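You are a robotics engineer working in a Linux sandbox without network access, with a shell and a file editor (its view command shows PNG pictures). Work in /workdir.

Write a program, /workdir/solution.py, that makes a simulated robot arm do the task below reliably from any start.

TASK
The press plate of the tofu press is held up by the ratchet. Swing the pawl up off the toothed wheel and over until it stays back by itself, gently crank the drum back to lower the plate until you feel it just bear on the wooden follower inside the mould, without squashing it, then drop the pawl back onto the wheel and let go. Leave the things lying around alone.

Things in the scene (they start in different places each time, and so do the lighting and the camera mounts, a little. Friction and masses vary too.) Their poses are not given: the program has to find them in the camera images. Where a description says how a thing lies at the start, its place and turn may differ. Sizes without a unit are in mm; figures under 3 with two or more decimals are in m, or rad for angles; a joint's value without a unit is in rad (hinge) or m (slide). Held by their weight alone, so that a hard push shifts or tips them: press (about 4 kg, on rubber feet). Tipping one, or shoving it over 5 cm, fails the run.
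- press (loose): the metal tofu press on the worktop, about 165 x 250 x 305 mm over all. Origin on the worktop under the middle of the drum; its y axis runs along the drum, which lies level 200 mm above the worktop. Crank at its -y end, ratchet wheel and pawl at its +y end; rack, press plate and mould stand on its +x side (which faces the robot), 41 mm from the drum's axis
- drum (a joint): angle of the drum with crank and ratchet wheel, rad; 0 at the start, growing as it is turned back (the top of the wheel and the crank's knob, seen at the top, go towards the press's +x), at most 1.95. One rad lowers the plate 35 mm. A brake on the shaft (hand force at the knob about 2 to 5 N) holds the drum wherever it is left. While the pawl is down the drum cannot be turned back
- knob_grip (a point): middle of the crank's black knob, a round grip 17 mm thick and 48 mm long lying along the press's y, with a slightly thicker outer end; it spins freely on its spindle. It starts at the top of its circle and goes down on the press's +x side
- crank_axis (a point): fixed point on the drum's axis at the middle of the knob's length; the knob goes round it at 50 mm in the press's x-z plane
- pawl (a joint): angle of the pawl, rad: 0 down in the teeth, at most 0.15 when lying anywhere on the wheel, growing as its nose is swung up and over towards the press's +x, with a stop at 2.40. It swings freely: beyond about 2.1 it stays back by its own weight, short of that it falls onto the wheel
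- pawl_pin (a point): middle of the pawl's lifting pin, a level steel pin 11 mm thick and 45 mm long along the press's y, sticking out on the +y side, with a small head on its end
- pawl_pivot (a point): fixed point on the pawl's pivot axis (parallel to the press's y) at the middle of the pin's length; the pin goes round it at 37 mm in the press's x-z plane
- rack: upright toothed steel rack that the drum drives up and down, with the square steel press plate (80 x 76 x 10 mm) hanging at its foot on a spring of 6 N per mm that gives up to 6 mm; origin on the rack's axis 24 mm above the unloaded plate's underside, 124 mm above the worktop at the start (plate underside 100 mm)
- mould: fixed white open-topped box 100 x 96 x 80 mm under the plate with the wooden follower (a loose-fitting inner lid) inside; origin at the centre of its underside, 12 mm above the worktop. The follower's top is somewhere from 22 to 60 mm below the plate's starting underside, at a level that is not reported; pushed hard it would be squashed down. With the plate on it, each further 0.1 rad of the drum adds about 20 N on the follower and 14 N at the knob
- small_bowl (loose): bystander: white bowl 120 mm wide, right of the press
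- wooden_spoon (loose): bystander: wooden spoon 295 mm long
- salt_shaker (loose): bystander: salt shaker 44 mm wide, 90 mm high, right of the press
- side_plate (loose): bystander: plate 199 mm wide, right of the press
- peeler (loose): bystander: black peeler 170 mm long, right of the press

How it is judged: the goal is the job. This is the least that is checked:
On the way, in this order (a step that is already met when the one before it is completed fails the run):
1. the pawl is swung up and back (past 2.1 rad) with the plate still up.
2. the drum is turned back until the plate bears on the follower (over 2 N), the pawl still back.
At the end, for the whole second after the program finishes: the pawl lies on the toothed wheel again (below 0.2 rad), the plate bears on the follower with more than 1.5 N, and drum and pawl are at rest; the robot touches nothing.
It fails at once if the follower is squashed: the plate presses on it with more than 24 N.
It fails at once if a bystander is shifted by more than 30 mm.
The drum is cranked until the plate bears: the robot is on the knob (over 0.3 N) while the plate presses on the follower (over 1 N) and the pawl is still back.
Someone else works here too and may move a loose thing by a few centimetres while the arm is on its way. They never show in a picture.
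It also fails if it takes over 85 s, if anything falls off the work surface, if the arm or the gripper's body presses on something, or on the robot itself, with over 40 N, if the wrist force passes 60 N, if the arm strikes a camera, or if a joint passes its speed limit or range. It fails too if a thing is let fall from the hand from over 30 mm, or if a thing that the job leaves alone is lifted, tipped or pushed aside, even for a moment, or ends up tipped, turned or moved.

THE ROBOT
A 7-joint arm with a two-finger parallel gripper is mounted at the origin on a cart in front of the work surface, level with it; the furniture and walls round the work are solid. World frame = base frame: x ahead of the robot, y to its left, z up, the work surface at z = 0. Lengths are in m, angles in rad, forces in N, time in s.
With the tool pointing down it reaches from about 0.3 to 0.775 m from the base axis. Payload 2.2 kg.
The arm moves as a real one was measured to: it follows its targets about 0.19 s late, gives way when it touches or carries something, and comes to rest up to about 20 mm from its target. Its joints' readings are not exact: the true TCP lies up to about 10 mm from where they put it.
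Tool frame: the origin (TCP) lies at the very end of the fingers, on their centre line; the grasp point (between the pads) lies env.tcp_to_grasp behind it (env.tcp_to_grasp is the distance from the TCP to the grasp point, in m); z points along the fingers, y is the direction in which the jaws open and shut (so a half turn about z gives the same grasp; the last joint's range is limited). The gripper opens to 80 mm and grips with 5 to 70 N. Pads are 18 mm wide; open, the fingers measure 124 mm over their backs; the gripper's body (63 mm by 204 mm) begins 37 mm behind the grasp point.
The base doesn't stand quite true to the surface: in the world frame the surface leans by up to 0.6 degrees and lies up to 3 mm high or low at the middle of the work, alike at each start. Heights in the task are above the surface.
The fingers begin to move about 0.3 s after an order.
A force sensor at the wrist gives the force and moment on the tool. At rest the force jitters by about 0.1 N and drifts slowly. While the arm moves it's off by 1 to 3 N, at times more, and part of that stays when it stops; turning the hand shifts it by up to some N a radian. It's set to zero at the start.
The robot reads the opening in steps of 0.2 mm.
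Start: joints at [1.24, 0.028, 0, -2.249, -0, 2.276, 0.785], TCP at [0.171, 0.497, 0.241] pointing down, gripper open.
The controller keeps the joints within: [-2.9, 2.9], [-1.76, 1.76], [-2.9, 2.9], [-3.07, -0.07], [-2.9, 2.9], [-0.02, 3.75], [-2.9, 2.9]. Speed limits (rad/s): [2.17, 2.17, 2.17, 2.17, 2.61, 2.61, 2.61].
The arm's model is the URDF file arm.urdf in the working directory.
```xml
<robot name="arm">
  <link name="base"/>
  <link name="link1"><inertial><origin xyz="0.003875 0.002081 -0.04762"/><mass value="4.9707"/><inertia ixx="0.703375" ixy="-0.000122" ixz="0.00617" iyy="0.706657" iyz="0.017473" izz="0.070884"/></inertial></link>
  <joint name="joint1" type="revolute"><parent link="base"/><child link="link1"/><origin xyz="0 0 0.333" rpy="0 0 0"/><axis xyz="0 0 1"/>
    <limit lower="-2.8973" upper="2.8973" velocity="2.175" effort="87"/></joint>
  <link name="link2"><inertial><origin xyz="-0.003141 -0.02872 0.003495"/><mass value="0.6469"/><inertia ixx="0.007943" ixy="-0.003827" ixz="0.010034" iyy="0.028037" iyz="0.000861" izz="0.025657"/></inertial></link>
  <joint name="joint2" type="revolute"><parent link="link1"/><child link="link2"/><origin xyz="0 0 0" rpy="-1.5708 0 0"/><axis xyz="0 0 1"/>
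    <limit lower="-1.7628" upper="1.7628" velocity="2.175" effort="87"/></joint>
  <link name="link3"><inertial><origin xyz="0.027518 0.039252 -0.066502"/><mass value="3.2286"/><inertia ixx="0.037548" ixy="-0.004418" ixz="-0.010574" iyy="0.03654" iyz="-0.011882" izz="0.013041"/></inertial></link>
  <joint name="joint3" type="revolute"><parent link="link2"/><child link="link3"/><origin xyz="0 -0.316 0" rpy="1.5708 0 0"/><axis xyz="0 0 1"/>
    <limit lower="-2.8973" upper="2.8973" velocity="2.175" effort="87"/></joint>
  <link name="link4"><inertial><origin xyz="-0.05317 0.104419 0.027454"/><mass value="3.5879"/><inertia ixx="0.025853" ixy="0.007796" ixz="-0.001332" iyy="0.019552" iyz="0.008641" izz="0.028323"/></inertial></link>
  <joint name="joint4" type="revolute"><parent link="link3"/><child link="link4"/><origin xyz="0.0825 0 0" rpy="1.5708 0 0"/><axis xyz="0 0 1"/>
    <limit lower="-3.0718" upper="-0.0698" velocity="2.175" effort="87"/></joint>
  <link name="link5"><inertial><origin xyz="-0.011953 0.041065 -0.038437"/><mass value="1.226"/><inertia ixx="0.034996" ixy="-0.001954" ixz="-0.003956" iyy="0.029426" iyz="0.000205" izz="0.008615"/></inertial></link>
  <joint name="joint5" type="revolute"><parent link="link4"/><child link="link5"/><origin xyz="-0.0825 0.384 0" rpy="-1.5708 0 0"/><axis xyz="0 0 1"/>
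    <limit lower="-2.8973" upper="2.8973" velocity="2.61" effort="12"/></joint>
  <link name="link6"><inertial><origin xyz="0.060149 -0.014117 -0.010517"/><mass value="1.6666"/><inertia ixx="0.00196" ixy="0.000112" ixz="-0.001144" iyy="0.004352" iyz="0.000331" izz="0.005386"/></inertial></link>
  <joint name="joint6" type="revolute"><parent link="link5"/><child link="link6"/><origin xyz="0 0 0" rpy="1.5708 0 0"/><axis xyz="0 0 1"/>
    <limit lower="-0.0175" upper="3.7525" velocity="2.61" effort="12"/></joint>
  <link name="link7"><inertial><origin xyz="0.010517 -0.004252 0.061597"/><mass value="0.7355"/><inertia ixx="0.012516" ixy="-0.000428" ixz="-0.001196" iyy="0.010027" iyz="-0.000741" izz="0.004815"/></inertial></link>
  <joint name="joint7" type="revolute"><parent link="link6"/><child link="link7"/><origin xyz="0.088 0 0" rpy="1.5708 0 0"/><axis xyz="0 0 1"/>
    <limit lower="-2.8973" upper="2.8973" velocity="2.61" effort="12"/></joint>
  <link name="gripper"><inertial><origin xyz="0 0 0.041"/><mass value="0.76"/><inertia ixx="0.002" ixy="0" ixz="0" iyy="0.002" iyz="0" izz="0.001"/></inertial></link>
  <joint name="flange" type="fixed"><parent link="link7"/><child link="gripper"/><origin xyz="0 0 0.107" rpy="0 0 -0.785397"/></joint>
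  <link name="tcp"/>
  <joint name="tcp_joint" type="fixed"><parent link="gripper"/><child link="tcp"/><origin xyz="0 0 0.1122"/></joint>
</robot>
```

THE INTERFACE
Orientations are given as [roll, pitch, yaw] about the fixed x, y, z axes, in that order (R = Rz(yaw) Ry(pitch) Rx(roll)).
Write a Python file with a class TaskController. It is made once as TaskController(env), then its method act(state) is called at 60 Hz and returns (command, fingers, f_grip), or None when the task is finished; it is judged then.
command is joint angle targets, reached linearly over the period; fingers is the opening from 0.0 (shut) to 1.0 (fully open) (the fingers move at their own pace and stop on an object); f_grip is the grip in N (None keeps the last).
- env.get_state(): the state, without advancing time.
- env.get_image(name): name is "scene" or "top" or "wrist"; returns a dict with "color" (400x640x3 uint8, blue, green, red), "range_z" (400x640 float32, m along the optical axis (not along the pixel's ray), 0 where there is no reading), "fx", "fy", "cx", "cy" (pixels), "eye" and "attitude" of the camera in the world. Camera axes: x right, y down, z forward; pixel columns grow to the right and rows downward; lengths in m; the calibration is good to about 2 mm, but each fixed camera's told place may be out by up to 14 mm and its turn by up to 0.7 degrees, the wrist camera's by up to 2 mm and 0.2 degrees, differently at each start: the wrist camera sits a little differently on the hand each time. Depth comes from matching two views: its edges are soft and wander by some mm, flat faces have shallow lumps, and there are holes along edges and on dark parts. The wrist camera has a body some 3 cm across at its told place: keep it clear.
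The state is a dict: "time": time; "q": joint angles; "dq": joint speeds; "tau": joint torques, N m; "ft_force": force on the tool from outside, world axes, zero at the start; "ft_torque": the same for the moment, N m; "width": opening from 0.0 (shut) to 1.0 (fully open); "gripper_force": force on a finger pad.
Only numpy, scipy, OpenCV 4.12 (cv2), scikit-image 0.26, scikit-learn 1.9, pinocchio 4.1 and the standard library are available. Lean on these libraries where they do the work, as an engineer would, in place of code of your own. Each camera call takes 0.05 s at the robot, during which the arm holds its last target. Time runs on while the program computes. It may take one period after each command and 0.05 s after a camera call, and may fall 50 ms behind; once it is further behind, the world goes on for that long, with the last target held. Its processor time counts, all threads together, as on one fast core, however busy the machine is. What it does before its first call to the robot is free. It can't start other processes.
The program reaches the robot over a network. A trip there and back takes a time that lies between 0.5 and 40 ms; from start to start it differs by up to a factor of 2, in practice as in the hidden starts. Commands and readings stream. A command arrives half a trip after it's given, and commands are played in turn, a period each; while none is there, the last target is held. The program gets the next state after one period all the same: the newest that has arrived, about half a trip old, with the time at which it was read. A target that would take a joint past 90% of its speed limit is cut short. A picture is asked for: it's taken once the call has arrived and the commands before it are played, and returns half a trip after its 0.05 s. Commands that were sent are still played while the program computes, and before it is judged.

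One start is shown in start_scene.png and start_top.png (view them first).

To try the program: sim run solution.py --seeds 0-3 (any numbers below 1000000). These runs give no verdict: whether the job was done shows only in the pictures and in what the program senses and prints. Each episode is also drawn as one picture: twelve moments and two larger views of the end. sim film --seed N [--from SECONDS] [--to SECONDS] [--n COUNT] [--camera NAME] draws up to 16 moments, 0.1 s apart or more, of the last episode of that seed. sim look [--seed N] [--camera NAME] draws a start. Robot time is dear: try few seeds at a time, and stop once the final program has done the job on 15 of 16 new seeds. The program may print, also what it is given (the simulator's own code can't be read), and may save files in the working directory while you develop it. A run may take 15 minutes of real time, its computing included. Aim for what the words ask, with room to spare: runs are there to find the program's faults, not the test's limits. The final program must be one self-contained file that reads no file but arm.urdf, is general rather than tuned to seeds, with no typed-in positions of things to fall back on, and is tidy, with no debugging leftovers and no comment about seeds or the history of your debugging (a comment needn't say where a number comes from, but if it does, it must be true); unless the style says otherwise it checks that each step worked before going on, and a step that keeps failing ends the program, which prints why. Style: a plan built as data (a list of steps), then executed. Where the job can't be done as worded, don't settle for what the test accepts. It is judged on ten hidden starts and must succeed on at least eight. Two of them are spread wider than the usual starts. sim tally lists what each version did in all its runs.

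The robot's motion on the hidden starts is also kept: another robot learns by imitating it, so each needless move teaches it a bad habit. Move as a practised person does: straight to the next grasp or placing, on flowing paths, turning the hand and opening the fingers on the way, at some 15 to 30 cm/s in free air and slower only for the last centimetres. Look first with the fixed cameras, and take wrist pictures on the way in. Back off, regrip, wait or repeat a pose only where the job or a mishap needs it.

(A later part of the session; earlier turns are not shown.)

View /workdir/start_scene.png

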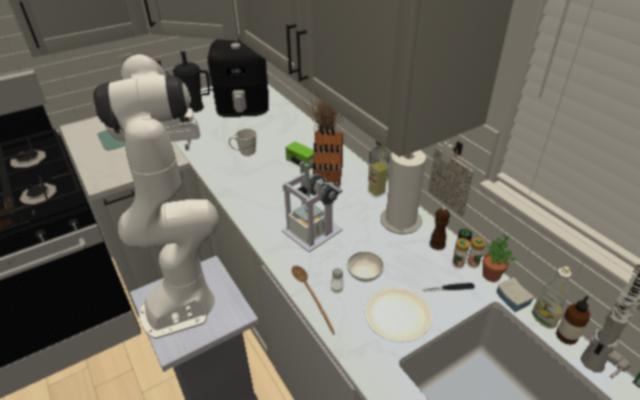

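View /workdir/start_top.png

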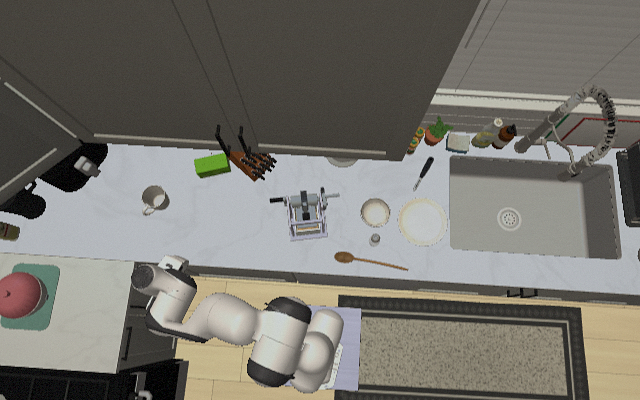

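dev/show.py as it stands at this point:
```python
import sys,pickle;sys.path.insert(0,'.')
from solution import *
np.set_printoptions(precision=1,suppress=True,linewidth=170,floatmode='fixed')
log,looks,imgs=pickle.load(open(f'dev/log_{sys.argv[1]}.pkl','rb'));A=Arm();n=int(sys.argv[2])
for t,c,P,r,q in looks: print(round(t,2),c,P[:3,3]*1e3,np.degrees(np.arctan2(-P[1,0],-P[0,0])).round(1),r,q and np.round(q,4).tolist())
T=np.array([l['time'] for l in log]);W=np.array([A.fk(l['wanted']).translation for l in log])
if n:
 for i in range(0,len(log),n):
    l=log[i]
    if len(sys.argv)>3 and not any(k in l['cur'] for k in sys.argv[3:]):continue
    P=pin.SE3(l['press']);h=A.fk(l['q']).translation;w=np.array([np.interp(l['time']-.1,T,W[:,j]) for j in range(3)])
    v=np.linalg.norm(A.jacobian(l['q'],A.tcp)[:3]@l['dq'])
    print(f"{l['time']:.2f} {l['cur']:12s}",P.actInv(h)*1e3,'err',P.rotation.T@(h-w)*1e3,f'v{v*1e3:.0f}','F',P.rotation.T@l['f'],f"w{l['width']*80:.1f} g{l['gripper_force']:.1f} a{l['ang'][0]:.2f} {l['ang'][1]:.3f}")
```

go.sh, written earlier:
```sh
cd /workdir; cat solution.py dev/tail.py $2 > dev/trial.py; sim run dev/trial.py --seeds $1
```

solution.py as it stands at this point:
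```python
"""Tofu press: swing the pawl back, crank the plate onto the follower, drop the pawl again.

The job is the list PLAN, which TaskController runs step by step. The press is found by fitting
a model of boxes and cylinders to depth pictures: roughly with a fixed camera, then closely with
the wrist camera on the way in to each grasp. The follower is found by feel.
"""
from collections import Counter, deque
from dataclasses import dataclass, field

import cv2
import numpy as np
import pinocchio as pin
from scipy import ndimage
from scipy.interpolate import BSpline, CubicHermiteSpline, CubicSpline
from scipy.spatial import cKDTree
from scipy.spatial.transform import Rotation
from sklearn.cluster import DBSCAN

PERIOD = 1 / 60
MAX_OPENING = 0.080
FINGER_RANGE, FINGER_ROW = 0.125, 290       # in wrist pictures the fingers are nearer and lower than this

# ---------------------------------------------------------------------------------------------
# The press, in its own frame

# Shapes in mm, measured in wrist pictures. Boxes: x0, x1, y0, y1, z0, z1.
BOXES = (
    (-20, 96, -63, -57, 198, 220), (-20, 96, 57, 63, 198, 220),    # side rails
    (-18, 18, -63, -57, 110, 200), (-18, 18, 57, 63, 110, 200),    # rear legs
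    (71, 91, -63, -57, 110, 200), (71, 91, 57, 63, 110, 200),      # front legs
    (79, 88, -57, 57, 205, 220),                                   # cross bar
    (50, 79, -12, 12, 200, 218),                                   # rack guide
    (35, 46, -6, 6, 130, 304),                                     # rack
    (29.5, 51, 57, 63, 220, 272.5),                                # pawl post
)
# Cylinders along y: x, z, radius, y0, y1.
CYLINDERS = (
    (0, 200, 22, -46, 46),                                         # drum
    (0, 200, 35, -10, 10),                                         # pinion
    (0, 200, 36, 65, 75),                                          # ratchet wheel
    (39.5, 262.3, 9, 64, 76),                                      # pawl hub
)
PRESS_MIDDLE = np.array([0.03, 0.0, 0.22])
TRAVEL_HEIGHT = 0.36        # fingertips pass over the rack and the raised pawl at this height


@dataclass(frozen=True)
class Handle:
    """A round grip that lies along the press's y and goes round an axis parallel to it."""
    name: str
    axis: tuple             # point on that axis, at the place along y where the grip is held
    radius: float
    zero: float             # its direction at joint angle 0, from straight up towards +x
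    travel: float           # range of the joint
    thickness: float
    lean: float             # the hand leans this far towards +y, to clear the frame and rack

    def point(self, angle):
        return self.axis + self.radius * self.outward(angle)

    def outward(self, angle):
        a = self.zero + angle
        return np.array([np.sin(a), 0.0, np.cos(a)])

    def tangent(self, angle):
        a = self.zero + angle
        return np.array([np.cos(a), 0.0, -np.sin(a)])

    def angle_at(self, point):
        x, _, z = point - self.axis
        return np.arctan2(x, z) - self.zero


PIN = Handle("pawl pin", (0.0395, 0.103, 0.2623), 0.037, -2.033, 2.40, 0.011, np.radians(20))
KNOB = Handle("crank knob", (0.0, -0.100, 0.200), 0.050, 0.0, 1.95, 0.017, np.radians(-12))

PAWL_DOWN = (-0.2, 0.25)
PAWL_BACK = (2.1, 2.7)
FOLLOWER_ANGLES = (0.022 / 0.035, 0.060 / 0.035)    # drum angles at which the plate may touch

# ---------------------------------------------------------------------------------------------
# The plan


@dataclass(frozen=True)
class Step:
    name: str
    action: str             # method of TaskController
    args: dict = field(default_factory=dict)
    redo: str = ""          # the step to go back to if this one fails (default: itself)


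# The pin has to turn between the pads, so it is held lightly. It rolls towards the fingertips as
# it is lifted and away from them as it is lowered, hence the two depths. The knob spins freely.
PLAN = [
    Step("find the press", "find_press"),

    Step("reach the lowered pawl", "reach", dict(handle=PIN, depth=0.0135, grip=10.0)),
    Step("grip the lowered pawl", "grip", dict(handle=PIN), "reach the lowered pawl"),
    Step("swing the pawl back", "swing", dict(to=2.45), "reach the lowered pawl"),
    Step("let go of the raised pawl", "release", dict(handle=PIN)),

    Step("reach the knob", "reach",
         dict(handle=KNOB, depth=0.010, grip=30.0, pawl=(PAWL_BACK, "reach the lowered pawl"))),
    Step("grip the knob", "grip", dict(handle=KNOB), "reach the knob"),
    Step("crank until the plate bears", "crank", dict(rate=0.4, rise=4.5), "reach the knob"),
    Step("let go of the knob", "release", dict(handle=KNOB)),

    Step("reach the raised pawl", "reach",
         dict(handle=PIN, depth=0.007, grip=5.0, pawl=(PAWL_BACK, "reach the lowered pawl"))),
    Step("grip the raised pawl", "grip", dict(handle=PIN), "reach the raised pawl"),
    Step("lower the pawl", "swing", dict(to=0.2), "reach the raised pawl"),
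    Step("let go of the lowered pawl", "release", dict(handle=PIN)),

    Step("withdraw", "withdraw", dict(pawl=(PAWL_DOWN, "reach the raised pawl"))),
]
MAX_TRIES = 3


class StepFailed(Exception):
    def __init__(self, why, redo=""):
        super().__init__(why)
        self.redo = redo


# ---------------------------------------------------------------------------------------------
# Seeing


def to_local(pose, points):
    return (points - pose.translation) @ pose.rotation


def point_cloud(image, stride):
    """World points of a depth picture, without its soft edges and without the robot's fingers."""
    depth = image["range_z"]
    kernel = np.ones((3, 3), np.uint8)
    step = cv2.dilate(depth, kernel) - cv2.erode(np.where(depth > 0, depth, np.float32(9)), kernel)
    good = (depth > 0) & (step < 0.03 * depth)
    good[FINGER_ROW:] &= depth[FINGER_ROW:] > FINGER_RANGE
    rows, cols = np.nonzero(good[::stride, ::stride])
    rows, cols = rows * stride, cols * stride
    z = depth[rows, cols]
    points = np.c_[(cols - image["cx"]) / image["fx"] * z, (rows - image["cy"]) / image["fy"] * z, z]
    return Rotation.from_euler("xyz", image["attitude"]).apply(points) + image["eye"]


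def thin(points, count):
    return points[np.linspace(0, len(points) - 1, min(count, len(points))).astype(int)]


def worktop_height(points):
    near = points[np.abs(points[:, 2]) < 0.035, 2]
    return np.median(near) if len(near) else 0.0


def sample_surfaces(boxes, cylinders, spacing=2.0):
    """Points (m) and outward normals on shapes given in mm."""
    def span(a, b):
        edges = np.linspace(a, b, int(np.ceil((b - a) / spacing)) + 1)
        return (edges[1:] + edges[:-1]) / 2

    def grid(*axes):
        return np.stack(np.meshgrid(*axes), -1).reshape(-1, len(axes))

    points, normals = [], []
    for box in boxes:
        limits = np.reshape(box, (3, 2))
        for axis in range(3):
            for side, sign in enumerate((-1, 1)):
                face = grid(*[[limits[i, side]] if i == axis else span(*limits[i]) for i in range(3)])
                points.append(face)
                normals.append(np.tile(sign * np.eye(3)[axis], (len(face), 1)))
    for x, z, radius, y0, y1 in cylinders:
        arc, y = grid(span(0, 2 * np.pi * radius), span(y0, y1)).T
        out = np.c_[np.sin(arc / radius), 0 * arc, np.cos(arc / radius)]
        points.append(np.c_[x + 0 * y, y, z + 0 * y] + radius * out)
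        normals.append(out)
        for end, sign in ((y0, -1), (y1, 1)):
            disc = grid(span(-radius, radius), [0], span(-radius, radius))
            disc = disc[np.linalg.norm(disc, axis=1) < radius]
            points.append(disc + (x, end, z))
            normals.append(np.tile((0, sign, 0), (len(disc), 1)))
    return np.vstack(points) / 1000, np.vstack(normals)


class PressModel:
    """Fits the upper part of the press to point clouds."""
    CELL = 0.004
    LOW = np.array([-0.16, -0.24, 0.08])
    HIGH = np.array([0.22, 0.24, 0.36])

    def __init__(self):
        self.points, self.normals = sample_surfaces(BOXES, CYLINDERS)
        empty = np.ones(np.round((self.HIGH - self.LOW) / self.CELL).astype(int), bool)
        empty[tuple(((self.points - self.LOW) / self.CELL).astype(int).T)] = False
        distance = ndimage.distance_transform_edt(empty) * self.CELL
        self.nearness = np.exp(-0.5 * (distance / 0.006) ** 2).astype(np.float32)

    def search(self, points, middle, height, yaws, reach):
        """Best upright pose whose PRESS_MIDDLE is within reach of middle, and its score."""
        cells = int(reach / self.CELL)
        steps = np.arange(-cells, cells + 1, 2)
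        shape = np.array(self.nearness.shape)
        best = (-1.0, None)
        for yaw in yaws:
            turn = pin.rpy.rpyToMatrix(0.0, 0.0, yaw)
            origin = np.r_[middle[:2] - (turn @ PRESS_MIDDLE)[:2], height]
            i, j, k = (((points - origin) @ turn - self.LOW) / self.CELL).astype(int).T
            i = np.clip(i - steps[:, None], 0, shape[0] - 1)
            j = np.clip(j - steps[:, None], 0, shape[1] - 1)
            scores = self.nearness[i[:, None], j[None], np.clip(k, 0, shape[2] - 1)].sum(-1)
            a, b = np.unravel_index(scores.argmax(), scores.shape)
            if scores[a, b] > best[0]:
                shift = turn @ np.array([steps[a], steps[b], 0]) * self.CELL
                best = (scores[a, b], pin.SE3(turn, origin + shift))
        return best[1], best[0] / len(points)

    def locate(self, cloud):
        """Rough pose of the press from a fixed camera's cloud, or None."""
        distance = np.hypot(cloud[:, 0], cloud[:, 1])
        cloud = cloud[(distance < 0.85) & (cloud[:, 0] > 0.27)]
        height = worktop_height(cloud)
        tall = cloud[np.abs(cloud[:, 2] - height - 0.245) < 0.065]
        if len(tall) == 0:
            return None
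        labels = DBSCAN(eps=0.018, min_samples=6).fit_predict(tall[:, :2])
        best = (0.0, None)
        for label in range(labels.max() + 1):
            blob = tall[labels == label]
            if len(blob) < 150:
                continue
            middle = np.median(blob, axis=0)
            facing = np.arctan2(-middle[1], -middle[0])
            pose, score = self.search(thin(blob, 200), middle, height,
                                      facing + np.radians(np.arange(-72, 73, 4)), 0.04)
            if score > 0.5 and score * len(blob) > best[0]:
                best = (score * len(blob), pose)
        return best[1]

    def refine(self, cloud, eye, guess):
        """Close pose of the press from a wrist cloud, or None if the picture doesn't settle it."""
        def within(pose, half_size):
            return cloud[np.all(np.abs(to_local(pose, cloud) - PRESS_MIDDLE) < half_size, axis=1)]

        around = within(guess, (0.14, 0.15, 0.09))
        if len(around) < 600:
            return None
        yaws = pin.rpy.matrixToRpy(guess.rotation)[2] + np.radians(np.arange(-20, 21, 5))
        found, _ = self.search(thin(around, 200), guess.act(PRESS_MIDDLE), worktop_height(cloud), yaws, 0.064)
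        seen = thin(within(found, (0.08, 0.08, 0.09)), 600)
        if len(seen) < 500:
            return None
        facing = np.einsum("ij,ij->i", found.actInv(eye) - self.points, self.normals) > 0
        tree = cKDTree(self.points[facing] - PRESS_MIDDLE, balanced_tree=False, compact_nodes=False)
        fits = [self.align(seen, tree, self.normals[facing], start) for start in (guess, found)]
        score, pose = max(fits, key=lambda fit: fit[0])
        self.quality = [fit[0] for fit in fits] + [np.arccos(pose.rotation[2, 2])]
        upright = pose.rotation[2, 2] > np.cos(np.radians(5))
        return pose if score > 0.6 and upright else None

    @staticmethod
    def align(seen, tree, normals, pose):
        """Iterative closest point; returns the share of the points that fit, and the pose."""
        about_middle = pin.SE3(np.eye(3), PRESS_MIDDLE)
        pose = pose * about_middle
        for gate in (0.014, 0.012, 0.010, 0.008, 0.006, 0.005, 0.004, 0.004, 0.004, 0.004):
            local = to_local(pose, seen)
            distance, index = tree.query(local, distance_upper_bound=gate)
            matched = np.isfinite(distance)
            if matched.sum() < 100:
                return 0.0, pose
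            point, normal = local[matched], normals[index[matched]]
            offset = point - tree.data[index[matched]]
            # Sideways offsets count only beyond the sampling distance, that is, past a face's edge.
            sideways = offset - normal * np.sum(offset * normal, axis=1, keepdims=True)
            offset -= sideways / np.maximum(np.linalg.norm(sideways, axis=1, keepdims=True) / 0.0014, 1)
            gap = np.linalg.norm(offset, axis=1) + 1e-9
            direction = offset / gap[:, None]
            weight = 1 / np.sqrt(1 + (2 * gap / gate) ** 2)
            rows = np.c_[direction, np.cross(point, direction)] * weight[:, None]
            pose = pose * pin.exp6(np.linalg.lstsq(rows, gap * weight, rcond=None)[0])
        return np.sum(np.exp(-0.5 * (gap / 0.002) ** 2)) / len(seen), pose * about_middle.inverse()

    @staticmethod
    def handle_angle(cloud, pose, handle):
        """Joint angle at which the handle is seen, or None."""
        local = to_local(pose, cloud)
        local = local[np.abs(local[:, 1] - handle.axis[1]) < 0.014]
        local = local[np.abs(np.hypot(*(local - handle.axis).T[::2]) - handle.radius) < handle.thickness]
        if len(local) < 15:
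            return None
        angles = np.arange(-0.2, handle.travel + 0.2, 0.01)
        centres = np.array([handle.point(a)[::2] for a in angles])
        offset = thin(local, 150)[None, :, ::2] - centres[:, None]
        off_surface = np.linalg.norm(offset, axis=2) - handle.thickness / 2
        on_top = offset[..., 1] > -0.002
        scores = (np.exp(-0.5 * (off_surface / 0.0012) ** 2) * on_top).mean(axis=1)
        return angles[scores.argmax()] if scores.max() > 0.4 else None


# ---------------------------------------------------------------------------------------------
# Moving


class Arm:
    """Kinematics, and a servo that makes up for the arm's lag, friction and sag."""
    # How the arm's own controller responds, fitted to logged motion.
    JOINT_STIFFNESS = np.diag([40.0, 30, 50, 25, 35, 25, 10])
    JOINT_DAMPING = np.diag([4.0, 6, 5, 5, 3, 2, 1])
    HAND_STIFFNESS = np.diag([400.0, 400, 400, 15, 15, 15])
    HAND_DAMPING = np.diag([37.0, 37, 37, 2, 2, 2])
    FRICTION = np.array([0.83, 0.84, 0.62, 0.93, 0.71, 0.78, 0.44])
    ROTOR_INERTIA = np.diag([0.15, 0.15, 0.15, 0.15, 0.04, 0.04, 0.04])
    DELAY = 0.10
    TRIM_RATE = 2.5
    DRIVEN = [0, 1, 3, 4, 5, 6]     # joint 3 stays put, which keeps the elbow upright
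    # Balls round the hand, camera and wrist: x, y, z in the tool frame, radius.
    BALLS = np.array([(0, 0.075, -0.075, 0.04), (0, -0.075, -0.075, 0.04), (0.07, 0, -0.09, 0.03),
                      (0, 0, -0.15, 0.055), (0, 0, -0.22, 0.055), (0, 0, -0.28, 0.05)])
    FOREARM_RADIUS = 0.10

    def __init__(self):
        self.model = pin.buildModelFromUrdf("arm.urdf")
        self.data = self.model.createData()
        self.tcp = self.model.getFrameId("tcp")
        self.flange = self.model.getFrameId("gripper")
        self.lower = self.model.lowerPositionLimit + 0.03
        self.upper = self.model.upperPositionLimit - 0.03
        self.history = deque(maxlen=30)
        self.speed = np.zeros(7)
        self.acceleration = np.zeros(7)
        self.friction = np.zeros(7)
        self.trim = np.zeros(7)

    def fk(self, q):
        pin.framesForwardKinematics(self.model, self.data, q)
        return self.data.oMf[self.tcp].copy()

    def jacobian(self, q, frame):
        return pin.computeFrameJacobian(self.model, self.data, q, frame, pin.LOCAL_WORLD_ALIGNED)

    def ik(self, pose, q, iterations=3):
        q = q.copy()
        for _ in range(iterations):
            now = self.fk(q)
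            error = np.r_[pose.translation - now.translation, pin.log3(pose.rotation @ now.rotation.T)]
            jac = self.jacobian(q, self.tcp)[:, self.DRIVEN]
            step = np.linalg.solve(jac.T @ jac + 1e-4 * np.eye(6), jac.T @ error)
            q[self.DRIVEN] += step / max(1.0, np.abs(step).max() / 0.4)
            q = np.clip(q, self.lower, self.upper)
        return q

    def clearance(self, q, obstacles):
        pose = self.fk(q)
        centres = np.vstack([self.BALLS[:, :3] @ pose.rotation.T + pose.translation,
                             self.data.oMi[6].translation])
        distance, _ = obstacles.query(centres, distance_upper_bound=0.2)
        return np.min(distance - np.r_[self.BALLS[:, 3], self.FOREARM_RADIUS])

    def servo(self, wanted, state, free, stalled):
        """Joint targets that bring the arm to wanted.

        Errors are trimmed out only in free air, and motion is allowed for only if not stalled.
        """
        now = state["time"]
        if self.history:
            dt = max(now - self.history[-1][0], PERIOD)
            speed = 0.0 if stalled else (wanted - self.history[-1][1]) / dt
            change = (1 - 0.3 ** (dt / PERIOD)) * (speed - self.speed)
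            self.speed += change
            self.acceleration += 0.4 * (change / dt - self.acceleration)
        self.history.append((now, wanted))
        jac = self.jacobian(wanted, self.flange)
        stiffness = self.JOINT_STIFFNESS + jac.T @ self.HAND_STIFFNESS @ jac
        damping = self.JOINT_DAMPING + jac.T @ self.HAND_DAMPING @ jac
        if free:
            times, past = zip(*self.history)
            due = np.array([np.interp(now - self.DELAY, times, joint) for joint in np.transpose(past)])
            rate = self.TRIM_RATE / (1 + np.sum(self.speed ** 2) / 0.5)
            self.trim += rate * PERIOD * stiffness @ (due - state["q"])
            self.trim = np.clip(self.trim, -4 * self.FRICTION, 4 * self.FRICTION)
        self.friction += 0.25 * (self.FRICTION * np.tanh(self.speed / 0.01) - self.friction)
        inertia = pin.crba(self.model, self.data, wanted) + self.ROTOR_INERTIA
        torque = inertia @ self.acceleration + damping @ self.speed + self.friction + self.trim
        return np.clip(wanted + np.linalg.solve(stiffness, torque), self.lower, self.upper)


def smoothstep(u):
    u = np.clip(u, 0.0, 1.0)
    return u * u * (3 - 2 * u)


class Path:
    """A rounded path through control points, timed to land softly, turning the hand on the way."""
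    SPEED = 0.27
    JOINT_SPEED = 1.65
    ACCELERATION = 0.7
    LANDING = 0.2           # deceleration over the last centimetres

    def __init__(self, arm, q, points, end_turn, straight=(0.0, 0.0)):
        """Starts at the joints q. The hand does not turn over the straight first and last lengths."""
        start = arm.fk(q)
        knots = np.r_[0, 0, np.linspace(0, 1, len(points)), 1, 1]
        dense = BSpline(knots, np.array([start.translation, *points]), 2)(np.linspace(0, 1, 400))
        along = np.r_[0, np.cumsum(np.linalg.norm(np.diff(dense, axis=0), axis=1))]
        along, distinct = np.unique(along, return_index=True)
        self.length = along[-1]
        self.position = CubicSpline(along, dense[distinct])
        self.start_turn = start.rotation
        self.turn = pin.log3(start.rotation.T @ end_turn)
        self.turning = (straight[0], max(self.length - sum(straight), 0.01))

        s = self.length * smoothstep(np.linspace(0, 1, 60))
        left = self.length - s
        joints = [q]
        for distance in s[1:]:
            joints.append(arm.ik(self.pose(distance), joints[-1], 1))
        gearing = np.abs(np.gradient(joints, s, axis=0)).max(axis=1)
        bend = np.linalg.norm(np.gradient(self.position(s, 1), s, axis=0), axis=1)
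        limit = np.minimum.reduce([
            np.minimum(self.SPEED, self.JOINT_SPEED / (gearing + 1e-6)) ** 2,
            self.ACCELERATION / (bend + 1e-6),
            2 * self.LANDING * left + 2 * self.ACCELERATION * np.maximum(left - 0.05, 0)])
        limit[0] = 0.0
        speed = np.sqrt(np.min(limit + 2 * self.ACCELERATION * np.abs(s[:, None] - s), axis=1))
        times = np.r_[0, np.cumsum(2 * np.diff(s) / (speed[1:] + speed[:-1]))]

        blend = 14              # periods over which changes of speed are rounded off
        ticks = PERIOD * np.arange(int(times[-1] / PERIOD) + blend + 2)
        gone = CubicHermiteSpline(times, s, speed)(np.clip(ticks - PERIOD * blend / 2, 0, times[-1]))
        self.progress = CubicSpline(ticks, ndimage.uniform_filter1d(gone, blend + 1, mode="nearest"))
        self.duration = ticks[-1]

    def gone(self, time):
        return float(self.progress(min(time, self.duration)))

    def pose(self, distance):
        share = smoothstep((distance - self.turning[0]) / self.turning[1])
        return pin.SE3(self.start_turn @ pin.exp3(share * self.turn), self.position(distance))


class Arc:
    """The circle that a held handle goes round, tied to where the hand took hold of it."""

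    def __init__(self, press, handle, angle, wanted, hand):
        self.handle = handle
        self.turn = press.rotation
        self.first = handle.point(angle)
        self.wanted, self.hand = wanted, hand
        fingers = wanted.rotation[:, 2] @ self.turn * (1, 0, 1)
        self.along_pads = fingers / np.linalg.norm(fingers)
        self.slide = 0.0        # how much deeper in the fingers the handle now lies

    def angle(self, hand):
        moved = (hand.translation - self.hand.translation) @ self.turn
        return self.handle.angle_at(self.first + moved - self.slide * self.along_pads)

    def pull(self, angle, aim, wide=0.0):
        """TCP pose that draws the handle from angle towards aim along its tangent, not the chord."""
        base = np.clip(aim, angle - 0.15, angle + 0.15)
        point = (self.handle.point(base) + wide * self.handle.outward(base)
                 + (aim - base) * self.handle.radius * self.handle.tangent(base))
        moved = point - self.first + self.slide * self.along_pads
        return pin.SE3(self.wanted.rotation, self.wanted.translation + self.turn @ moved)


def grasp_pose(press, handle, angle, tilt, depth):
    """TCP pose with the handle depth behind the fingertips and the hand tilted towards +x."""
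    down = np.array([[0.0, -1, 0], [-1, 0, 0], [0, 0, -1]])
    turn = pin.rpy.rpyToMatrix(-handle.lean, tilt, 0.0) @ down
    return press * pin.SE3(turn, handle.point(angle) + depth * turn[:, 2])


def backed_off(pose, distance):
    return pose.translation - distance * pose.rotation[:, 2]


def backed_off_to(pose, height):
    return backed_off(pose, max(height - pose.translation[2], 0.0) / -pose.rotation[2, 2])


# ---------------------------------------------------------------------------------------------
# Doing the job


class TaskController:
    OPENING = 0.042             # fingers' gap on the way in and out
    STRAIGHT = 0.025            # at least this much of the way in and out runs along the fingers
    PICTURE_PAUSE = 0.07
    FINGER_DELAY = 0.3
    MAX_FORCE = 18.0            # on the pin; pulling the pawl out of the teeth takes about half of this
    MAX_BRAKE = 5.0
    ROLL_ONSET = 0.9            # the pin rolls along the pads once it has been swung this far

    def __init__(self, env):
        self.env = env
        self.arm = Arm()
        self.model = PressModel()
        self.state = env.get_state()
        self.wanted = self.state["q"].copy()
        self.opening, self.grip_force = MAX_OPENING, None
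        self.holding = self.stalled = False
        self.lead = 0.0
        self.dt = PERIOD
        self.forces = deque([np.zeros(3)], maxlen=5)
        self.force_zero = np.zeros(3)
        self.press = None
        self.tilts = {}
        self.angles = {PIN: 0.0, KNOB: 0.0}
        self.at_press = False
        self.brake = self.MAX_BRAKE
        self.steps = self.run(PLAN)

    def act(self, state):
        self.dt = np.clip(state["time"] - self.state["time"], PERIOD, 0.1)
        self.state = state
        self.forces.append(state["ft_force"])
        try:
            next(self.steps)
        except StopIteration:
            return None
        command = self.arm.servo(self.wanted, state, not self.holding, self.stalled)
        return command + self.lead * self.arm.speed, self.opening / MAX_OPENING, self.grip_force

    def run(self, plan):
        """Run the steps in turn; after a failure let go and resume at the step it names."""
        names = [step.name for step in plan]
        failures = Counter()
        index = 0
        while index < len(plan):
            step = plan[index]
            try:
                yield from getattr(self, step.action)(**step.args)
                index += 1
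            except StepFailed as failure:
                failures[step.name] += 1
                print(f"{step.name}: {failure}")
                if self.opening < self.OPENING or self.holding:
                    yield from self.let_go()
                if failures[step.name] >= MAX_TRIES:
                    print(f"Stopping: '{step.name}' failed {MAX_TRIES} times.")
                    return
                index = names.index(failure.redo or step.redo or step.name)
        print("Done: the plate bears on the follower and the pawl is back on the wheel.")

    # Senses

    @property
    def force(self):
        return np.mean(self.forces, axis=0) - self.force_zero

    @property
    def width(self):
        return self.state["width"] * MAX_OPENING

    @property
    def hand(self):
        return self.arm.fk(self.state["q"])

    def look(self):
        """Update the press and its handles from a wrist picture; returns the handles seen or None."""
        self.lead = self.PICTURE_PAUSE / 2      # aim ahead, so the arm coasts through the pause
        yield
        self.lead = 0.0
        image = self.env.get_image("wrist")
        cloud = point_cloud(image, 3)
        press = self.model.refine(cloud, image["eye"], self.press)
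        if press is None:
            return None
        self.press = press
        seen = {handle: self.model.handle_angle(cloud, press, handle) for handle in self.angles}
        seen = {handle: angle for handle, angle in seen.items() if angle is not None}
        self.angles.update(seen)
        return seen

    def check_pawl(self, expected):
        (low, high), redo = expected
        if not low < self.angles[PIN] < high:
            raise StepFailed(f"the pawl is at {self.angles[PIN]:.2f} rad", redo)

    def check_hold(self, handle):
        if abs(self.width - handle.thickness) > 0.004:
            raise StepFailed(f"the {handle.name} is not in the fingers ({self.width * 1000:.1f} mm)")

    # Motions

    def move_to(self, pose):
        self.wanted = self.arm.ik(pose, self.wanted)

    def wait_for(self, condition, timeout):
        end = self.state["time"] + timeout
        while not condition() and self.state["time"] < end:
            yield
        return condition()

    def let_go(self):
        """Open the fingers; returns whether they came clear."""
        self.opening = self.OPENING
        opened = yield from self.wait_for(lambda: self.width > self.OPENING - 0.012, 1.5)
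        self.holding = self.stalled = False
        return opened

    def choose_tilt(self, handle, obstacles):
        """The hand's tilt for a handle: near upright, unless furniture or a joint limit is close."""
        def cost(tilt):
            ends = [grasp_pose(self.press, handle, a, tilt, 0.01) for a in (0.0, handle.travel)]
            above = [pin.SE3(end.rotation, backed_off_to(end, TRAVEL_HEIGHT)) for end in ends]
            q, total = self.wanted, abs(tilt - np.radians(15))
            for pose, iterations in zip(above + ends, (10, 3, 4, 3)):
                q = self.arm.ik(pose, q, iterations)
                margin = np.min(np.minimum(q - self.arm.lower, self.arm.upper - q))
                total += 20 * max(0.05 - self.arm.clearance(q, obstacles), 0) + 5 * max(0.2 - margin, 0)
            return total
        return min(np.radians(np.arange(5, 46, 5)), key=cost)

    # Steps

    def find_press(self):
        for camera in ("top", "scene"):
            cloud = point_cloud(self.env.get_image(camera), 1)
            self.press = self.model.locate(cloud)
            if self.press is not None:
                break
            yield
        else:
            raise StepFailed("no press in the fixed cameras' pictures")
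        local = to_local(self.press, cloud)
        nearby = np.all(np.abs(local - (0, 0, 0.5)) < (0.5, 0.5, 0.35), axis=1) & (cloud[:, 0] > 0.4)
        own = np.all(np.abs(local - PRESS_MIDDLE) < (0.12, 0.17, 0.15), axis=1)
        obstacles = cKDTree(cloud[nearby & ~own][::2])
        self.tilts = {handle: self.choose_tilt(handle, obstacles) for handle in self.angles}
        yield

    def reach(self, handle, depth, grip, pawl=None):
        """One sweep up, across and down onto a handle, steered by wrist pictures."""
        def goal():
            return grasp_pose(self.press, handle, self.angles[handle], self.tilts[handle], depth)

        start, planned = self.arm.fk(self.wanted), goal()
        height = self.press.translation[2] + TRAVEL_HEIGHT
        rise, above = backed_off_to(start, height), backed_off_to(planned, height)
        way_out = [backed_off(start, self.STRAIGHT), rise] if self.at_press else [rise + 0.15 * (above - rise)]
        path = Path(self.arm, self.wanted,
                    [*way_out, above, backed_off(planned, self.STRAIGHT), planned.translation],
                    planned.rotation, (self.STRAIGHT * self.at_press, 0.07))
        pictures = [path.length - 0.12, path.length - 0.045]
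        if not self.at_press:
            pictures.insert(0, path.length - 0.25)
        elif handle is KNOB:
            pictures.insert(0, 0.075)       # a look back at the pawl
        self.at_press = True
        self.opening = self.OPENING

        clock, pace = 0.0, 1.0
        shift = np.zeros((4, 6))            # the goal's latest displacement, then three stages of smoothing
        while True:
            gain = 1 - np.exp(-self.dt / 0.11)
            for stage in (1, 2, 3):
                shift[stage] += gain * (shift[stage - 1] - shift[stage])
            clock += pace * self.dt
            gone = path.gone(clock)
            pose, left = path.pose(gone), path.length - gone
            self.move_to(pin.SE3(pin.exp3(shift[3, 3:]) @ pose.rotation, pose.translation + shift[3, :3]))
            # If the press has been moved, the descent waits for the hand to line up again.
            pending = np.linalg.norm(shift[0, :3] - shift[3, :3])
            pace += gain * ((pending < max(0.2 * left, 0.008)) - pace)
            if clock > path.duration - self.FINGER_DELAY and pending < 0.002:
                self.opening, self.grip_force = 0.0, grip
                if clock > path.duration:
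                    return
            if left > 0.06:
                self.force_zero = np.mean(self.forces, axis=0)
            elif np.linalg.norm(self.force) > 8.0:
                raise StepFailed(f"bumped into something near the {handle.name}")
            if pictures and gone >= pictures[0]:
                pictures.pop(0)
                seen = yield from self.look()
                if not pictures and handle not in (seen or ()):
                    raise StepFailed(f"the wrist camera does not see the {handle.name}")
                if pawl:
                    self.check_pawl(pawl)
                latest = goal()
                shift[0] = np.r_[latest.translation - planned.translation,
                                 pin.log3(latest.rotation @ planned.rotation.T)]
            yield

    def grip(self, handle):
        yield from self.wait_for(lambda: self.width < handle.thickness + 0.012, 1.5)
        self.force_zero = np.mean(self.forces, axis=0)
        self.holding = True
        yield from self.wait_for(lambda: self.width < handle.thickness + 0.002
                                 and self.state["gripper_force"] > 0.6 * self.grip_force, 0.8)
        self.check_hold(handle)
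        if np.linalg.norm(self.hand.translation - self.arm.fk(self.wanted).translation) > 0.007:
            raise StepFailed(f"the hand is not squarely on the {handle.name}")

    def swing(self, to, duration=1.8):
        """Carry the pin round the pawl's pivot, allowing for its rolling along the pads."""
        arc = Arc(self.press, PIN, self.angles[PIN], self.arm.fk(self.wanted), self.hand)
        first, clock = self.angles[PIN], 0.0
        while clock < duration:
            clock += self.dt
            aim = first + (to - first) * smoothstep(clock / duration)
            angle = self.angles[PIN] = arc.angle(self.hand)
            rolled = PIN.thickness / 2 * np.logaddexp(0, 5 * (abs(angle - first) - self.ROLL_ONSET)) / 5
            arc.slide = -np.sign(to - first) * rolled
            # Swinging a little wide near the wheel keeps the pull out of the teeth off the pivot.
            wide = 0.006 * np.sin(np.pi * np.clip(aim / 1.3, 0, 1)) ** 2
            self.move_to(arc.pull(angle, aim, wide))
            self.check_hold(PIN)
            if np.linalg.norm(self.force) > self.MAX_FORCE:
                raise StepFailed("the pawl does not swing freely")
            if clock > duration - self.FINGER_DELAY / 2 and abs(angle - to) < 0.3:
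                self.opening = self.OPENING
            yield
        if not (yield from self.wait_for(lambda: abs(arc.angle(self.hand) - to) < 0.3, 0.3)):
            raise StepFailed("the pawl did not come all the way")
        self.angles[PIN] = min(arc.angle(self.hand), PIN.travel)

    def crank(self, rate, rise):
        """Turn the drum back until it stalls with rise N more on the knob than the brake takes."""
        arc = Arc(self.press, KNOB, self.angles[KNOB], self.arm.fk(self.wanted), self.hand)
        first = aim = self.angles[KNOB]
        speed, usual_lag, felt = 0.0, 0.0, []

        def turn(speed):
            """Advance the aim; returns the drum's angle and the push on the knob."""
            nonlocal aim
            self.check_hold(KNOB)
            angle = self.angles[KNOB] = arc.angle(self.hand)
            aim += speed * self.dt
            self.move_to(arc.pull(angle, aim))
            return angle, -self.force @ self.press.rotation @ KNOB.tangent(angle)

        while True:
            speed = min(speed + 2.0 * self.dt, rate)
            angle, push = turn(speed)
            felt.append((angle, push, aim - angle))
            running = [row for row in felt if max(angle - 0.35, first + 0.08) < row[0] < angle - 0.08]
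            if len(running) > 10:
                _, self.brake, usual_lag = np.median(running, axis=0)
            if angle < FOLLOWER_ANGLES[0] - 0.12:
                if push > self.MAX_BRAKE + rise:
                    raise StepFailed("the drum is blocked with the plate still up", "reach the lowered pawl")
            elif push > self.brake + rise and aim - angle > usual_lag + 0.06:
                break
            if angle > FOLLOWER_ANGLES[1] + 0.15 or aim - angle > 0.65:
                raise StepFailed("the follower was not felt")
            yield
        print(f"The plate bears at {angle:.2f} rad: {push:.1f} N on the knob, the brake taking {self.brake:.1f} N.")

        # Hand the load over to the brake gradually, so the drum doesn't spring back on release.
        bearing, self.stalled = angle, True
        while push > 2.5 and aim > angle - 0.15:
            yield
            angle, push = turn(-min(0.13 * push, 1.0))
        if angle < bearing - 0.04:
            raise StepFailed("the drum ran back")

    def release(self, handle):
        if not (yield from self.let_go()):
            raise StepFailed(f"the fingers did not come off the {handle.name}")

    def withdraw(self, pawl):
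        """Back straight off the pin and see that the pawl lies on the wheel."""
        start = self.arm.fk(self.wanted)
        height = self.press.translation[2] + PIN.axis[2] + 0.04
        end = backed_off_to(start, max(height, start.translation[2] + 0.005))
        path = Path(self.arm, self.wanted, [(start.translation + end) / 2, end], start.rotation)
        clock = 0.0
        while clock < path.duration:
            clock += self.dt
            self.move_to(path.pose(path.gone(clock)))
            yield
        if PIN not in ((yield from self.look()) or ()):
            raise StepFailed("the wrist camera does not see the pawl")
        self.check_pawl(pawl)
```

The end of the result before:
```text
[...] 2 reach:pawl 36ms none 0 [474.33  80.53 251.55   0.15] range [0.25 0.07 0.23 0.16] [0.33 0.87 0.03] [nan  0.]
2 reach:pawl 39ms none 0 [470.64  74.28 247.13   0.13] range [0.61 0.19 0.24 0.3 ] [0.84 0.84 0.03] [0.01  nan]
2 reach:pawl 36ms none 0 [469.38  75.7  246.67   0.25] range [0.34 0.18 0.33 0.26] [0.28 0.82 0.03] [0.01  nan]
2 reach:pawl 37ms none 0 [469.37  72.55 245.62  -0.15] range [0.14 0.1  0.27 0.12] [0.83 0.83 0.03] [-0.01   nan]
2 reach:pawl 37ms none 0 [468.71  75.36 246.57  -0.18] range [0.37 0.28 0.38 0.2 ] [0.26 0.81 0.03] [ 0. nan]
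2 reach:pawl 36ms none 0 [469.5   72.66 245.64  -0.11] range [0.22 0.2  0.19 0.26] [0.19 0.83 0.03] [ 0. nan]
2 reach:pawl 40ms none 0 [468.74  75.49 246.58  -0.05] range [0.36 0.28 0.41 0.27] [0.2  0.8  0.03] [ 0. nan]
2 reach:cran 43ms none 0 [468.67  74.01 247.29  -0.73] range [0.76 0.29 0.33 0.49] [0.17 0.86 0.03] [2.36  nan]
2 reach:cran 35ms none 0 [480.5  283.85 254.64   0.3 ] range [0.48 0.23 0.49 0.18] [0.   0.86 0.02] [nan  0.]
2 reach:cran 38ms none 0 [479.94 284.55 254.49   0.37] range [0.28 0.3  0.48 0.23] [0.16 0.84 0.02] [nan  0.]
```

```bash
cd /workdir; sed -i 's/score > 0.6 and upright/score > 0.65 and upright/' solution.py; bash dev/go.sh 1-1 dev/probe.py;  python dev/show.py 3 7 grip swing crank: release
```

```text
seed 1: ran (25.33 s)
  peaks (forces smoothed over 0.04 s; joint_speed as a share of its limit): {'wrist_N': 15.98, 'joint_speed': 0.82}
  printed:
    The plate bears at 1.41 rad: 8.4 N on the knob, the brake taking 3.8 N.
    1.409:-1.0 1.406:-2.2 1.386:-5.4 1.374:-7.3 1.369:-8.5 1.362:-9.0 1.348:-9.1 1.334:-8.8 1.320:-8.8 1.305:-8.9 1.288:-8.6 1.264:-9.0 1.234:-8.7 1.204:-8.6 1.176:-8.6 1.148:-8.8 1.121:-8.8 1.094:-8.8 1.065:-8.7 1.034:-8.9 1.001:-8.9 0.965:-8.9 
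    0.955:-8.9 0.928:-8.0 0.929:-7.8 0.931:-7.1 0.932:-6.3 0.933:-5.5 0.934:-4.8 0.936:-3.9 0.937:-3.0 0.938:-2.2 0.939:-1.2 0.940:-0.3 0.941:0.4 0.942:1.4 0.943:2.2 0.944:2.9 0.950:3.5 0.974:3.8 1.007:3.8 1.040:3.6 1.069:3.4 1.096:3.4 1.121:3.7 1.152:3.8 1.193:4.1 1.238:4.0 1.284:4.0 1.331:4.1 1.380:3.6 1.400:6.2 1.403:6.8 1.410:7.7 1.415:8.5 1.424:9.4 1.431:10.5 
    Done: the plate bears on the follower and the pawl is back on the wheel.
    log 3 tilts [20. 15.]
seed 1 drawn, picture: /workdir/pics/film_13_1.png
1 run
1.79 reach:pawl [486.3 182.0   5.2] 0.2 {'crank knob': 0.0} [0.3361, 0.8498, 0.0249]
2.32 reach:pawl [482.6 172.4  -0.5] -0.1 {'pawl pin': 0.01} [0.8457, 0.8457, 0.03]
2.76 reach:pawl [481.3 173.1  -1.0] 0.3 {'pawl pin': 0.0} [0.8145, 0.8146, 0.0336]
6.88 reach:cran [482.5 173.4   0.3] -0.3 {'pawl pin': 2.37} [0.8661, 0.8661, 0.0285]
7.74 reach:cran [486.9 184.1   4.8] 0.5 {'crank knob': 0.0} [0.8614, 0.8614, 0.021]
8.2 reach:cran [486.5 184.9   4.6] 0.6 {'crank knob': -0.01} [0.8339, 0.8339, 0.0226]
3.62 grip:pawl    [  1.9  97.9 233.1] err [-0.1 -0.5 -0.8] v1 F [ 0.5 -0.6 -1.5] w39.3 g0.0 a0.00 0.000
3.74 grip:pawl    [  1.9  97.9 233.1] err [-0.1 -0.5 -0.8] v1 F [ 0.5 -0.7 -1.2] w28.7 g0.0 a0.00 0.000
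3.86 grip:pawl    [  1.9  97.9 233.1] err [-0.1 -0.5 -0.8] v1 F [-0.0 -0.0 -0.0] w17.3 g0.0 a0.00 0.000
3.98 swing:       [  0.8  98.0 234.1] err [-1.2 -0.4  0.2] v1 F [-4.6 -0.4 -2.0] w10.6 g10.0 a0.01 0.000
4.09 swing:       [  0.9  98.0 233.9] err [-1.0 -0.4 -0.3] v2 F [-2.2 -0.6 -2.5] w10.6 g10.0 a0.01 0.000
4.21 swing:       [  0.5  98.0 234.4] err [-0.3 -0.4 -1.9] v7 F [-0.8 -0.2 -2.5] w10.6 g10.0 a0.02 0.000
4.33 swing:       [  0.2  98.1 235.1] err [ 1.6 -0.4 -4.8] v6 F [ 0.8 -0.3 -3.9] w10.6 g10.1 a0.04 0.000
4.44 swing:       [  0.1  98.1 235.8] err [ 5.0 -0.3 -9.0] v7 F [ 2.0 -0.4 -6.2] w10.6 g10.1 a0.06 0.000
4.56 swing:       [ -0.1  98.1 236.6] err [  8.7  -0.3 -14.3] v9 F [ 2.4 -0.8 -9.1] w10.6 g10.2 a0.08 0.000
4.67 swing:       [ -1.1  98.3 239.8] err [  9.5  -0.1 -18.8] v83 F [ 2.4 -0.1 -7.2] w10.6 g10.0 a0.18 0.000
4.79 swing:       [ -2.9  98.7 253.1] err [  4.2   0.3 -15.2] v145 F [-0.5  0.4 -3.6] w10.6 g10.1 a0.54 0.000
4.91 swing:       [  2.1  98.9 270.7] err [-2.0  0.5 -6.2] v148 F [-3.7  0.2 -1.3] w10.6 g10.0 a1.00 0.000
5.03 swing:       [ 10.2  99.0 282.6] err [-3.8  0.6 -0.2] v103 F [-2.0  1.4 -0.3] w10.6 g10.0 a1.34 0.000
5.14 swing:       [ 18.4  99.0 289.3] err [-4.1  0.6  1.5] v82 F [-2.7  0.8  0.1] w10.6 g10.0 a1.58 0.000
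5.26 swing:       [ 26.4  99.1 293.3] err [-4.3  0.7  2.4] v73 F [-2.8 -0.7  0.4] w10.6 g10.0 a1.79 0.000
5.38 swing:       [ 33.9  99.0 295.5] err [-4.3  0.6  3.2] v61 F [-2.2 -0.2  0.8] w10.6 g10.0 a1.97 0.000
5.49 swing:       [ 40.3  98.8 296.2] err [-4.2  0.4  3.8] v49 F [-2.4 -0.1  0.9] w10.6 g10.0 a2.13 0.000
5.61 swing:       [ 45.2  98.7 296.1] err [-4.0  0.3  4.1] v35 F [-2.5 -0.3  1.3] w10.6 g10.0 a2.24 0.000
5.72 swing:       [ 48.3  98.7 295.7] err [-3.7  0.3  4.2] v18 F [-1.9 -0.6  0.8] w10.6 g10.0 a2.32 0.000
5.84 release:pawl [ 49.3  98.7 295.6] err [-3.5  0.3  4.0] v1 F [-2.1 -1.0  0.8] w10.6 g10.0 a2.33 0.000
5.96 release:pawl [ 49.5  98.7 295.2] err [-3.3  0.3  3.6] v11 F [-0.1  0.0  0.7] w14.7 g0.0 a2.33 0.000
6.08 release:pawl [ 50.1  98.8 294.4] err [-2.7  0.4  2.8] v5 F [0.3 0.5 0.2] w25.3 g0.0 a2.33 0.000
9.06 grip:cran    [ -2.9 -97.4 239.6] err [ 0.2  0.5 -1.0] v3 F [-0.8  1.5 -0.6] w37.9 g0.0 a2.37 -0.010
9.18 grip:cran    [ -2.7 -97.7 239.6] err [ 0.3  0.2 -1.0] v2 F [-0.1  0.0  0.1] w27.3 g0.0 a2.37 -0.010
9.29 crank:       [ -2.6 -97.9 239.6] err [ 0.4  0.0 -1.0] v7 F [-0.5 -0.3  0.3] w15.7 g18.6 a2.37 -0.010
9.41 crank:       [ -2.7 -97.9 239.7] err [ 0.3  0.0 -0.9] v2 F [-1.3  0.1 -0.4] w15.5 g30.0 a2.37 -0.011
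9.53 crank:       [ -2.7 -97.9 239.7] err [-0.9  0.0 -0.9] v0 F [-1.4  0.1 -0.6] w15.5 g30.0 a2.37 -0.011
9.64 crank:       [ -2.5 -97.8 239.7] err [-3.0  0.1 -0.8] v1 F [-2.9 -0.2 -0.6] w15.5 g30.0 a2.37 -0.008
9.76 crank:       [ -2.3 -97.9 239.6] err [-5.1  0.0 -0.6] v5 F [-3.8 -0.2 -0.5] w15.5 g30.0 a2.37 -0.004
9.88 crank:       [ -1.3 -97.9 239.6] err [-6.4 -0.0 -0.3] v14 F [-3.7 -0.0 -0.2] w15.5 g30.0 a2.37 0.016
9.99 crank:       [  0.5 -98.0 239.6] err [-6.9 -0.1  0.0] v17 F [-3.5  0.1 -0.6] w15.5 g30.0 a2.37 0.052
10.11 crank:       [  2.6 -98.1 239.4] err [-7.1 -0.2  0.4] v19 F [-4.0  0.1 -0.0] w15.5 g30.0 a2.37 0.095
10.22 crank:       [  4.8 -98.2 239.2] err [-7.1 -0.3  0.8] v18 F [-3.9  0.1  0.3] w15.5 g30.0 a2.37 0.138
10.34 crank:       [  6.9 -98.2 238.9] err [-7.2 -0.3  1.1] v18 F [-4.1  0.4  0.2] w15.5 g30.0 a2.37 0.181
10.46 crank:       [  9.0 -98.3 238.4] err [-7.3 -0.4  1.5] v19 F [-3.8  0.0  0.6] w15.5 g30.0 a2.37 0.224
10.57 crank:       [ 11.1 -98.4 237.9] err [-7.4 -0.5  2.0] v18 F [-3.6  0.1  0.5] w15.5 g30.0 a2.37 0.267
10.69 crank:       [ 13.2 -98.5 237.3] err [-7.5 -0.6  2.4] v18 F [-3.6  0.2  0.7] w15.5 g30.0 a2.37 0.309
10.81 crank:       [ 15.2 -98.6 236.6] err [-7.5 -0.7  2.8] v17 F [-3.4 -0.1  1.0] w15.5 g30.0 a2.37 0.352
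10.93 crank:       [ 17.2 -98.6 235.9] err [-7.5 -0.7  3.3] v18 F [-3.5 -0.2  1.5] w15.5 g30.0 a2.37 0.395
11.04 crank:       [ 19.1 -98.7 235.0] err [-7.5 -0.8  3.7] v18 F [-3.2  0.1  1.8] w15.5 g30.0 a2.37 0.437
11.16 crank:       [ 21.1 -98.8 234.1] err [-7.4 -0.9  4.1] v19 F [-3.1 -0.0  1.8] w15.5 g30.0 a2.37 0.480
11.28 crank:       [ 22.9 -98.9 233.0] err [-7.4 -1.0  4.6] v18 F [-2.7 -0.0  2.5] w15.5 g30.0 a2.37 0.522
11.39 crank:       [ 24.8 -99.0 231.9] err [-7.3 -1.1  5.1] v17 F [-2.7  0.0  2.9] w15.5 g30.0 a2.37 0.565
11.51 crank:       [ 26.6 -99.1 230.7] err [-7.2 -1.2  5.5] v19 F [-2.1  0.6  3.3] w15.5 g30.0 a2.37 0.608
11.62 crank:       [ 28.3 -99.1 229.4] err [-7.0 -1.2  5.9] v20 F [-1.2  0.5  4.0] w15.5 g30.0 a2.37 0.653
11.74 crank:       [ 30.2 -99.2 227.9] err [-6.7 -1.3  6.2] v21 F [-0.7  1.0  4.7] w15.5 g30.0 a2.37 0.700
11.86 crank:       [ 32.0 -99.3 226.2] err [-6.2 -1.4  6.4] v23 F [0.2 1.0 5.6] w15.5 g30.0 a2.37 0.750
11.97 crank:       [ 33.9 -99.4 224.3] err [-5.6 -1.5  6.4] v24 F [0.7 1.3 6.2] w15.5 g30.0 a2.37 0.803
12.09 crank:       [ 35.8 -99.5 222.3] err [-4.9 -1.6  6.4] v24 F [0.7 1.0 5.7] w15.5 g30.0 a2.37 0.859
12.21 crank:       [ 37.6 -99.5 220.3] err [-4.3 -1.6  6.5] v21 F [1.1 0.4 5.4] w15.5 g30.0 a2.37 0.912
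12.32 crank:       [ 39.1 -99.6 218.4] err [-3.8 -1.7  6.7] v19 F [0.7 0.1 4.9] w15.5 g30.0 a2.37 0.961
12.44 crank:       [ 40.4 -99.6 216.7] err [-3.5 -1.7  7.1] v17 F [0.4 0.1 4.5] w15.5 g30.0 a2.37 1.003
12.56 crank:       [ 41.4 -99.7 215.1] err [-3.3 -1.8  7.7] v16 F [ 0.2 -0.6  4.5] w15.5 g30.0 a2.37 1.041
12.68 crank:       [ 42.4 -99.7 213.2] err [-3.0 -1.8  8.0] v19 F [ 0.5 -0.8  4.6] w15.5 g30.0 a2.37 1.083
12.79 crank:       [ 43.6 -99.8 211.0] err [-2.5 -1.9  8.1] v23 F [ 1.2 -0.4  4.7] w15.5 g30.0 a2.37 1.133
12.91 crank:       [ 44.7 -99.9 208.5] err [-1.9 -2.0  7.9] v23 F [ 1.0 -0.6  4.2] w15.5 g30.0 a2.37 1.186
13.03 crank:       [ 45.7 -99.9 206.0] err [-1.3 -2.0  7.7] v24 F [ 1.5 -0.3  4.5] w15.5 g30.0 a2.37 1.241
13.14 crank:       [  46.5 -100.0  203.4] err [-0.7 -2.1  7.4] v23 F [ 1.9 -1.0  4.4] w15.5 g30.0 a2.37 1.295
13.26 crank:       [  47.2 -100.0  200.7] err [-0.2 -2.1  7.1] v22 F [ 2.3 -0.5  4.3] w15.5 g30.0 a2.37 1.349
13.38 crank:       [  47.6 -100.1  198.5] err [ 0.1 -2.2  7.2] v8 F [ 3.0 -0.3  5.8] w15.5 g30.0 a2.37 1.393
13.49 crank:       [  47.6 -100.2  198.4] err [ 0.1 -2.3  9.4] v1 F [4.1 0.7 7.3] w15.5 g30.0 a2.37 1.396
13.61 crank:       [  47.7 -100.2  198.2] err [ 0.1 -2.3 11.6] v2 F [4.1 0.6 8.2] w15.5 g30.0 a2.37 1.399
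13.72 crank:       [  47.7 -100.2  197.8] err [ 0.1 -2.3 13.5] v6 F [4.4 0.8 9.0] w15.5 g30.0 a2.37 1.408
13.84 crank:       [  47.7 -100.3  197.4] err [ 0.2 -2.4 15.4] v3 F [5.2 1.0 9.8] w15.5 g30.0 a2.37 1.416
13.96 crank:       [  47.7 -100.3  197.4] err [ 0.3 -2.4  9.6] v1 F [5.2 1.4 9.1] w15.5 g30.0 a2.37 1.415
14.07 crank:       [  47.7 -100.3  197.6] err [ 0.3 -2.4  3.9] v1 F [5.0 1.7 6.5] w15.5 g30.0 a2.37 1.412
14.19 crank:       [  47.8 -100.3  197.7] err [ 1.0 -2.4 -1.0] v2 F [3.6 1.4 3.7] w15.5 g30.0 a2.37 1.409
14.31 release:cran [  48.0 -100.3  197.8] err [ 1.8 -2.4 -4.1] v1 F [1.2 1.2 1.3] w15.5 g30.0 a2.37 1.409
14.43 release:cran [  48.0 -100.2  197.8] err [ 1.9 -2.3 -4.4] v1 F [0.7 0.9 0.5] w15.5 g30.0 a2.37 1.409
14.54 release:cran [  48.0 -100.2  197.8] err [ 1.9 -2.3 -4.4] v2 F [0.7 0.9 0.5] w15.7 g14.9 a2.37 1.409
14.66 release:cran [  47.7 -100.5  198.2] err [ 1.6 -2.6 -4.0] v9 F [-0.1 -0.3 -0.0] w23.8 g0.0 a2.37 1.409
```

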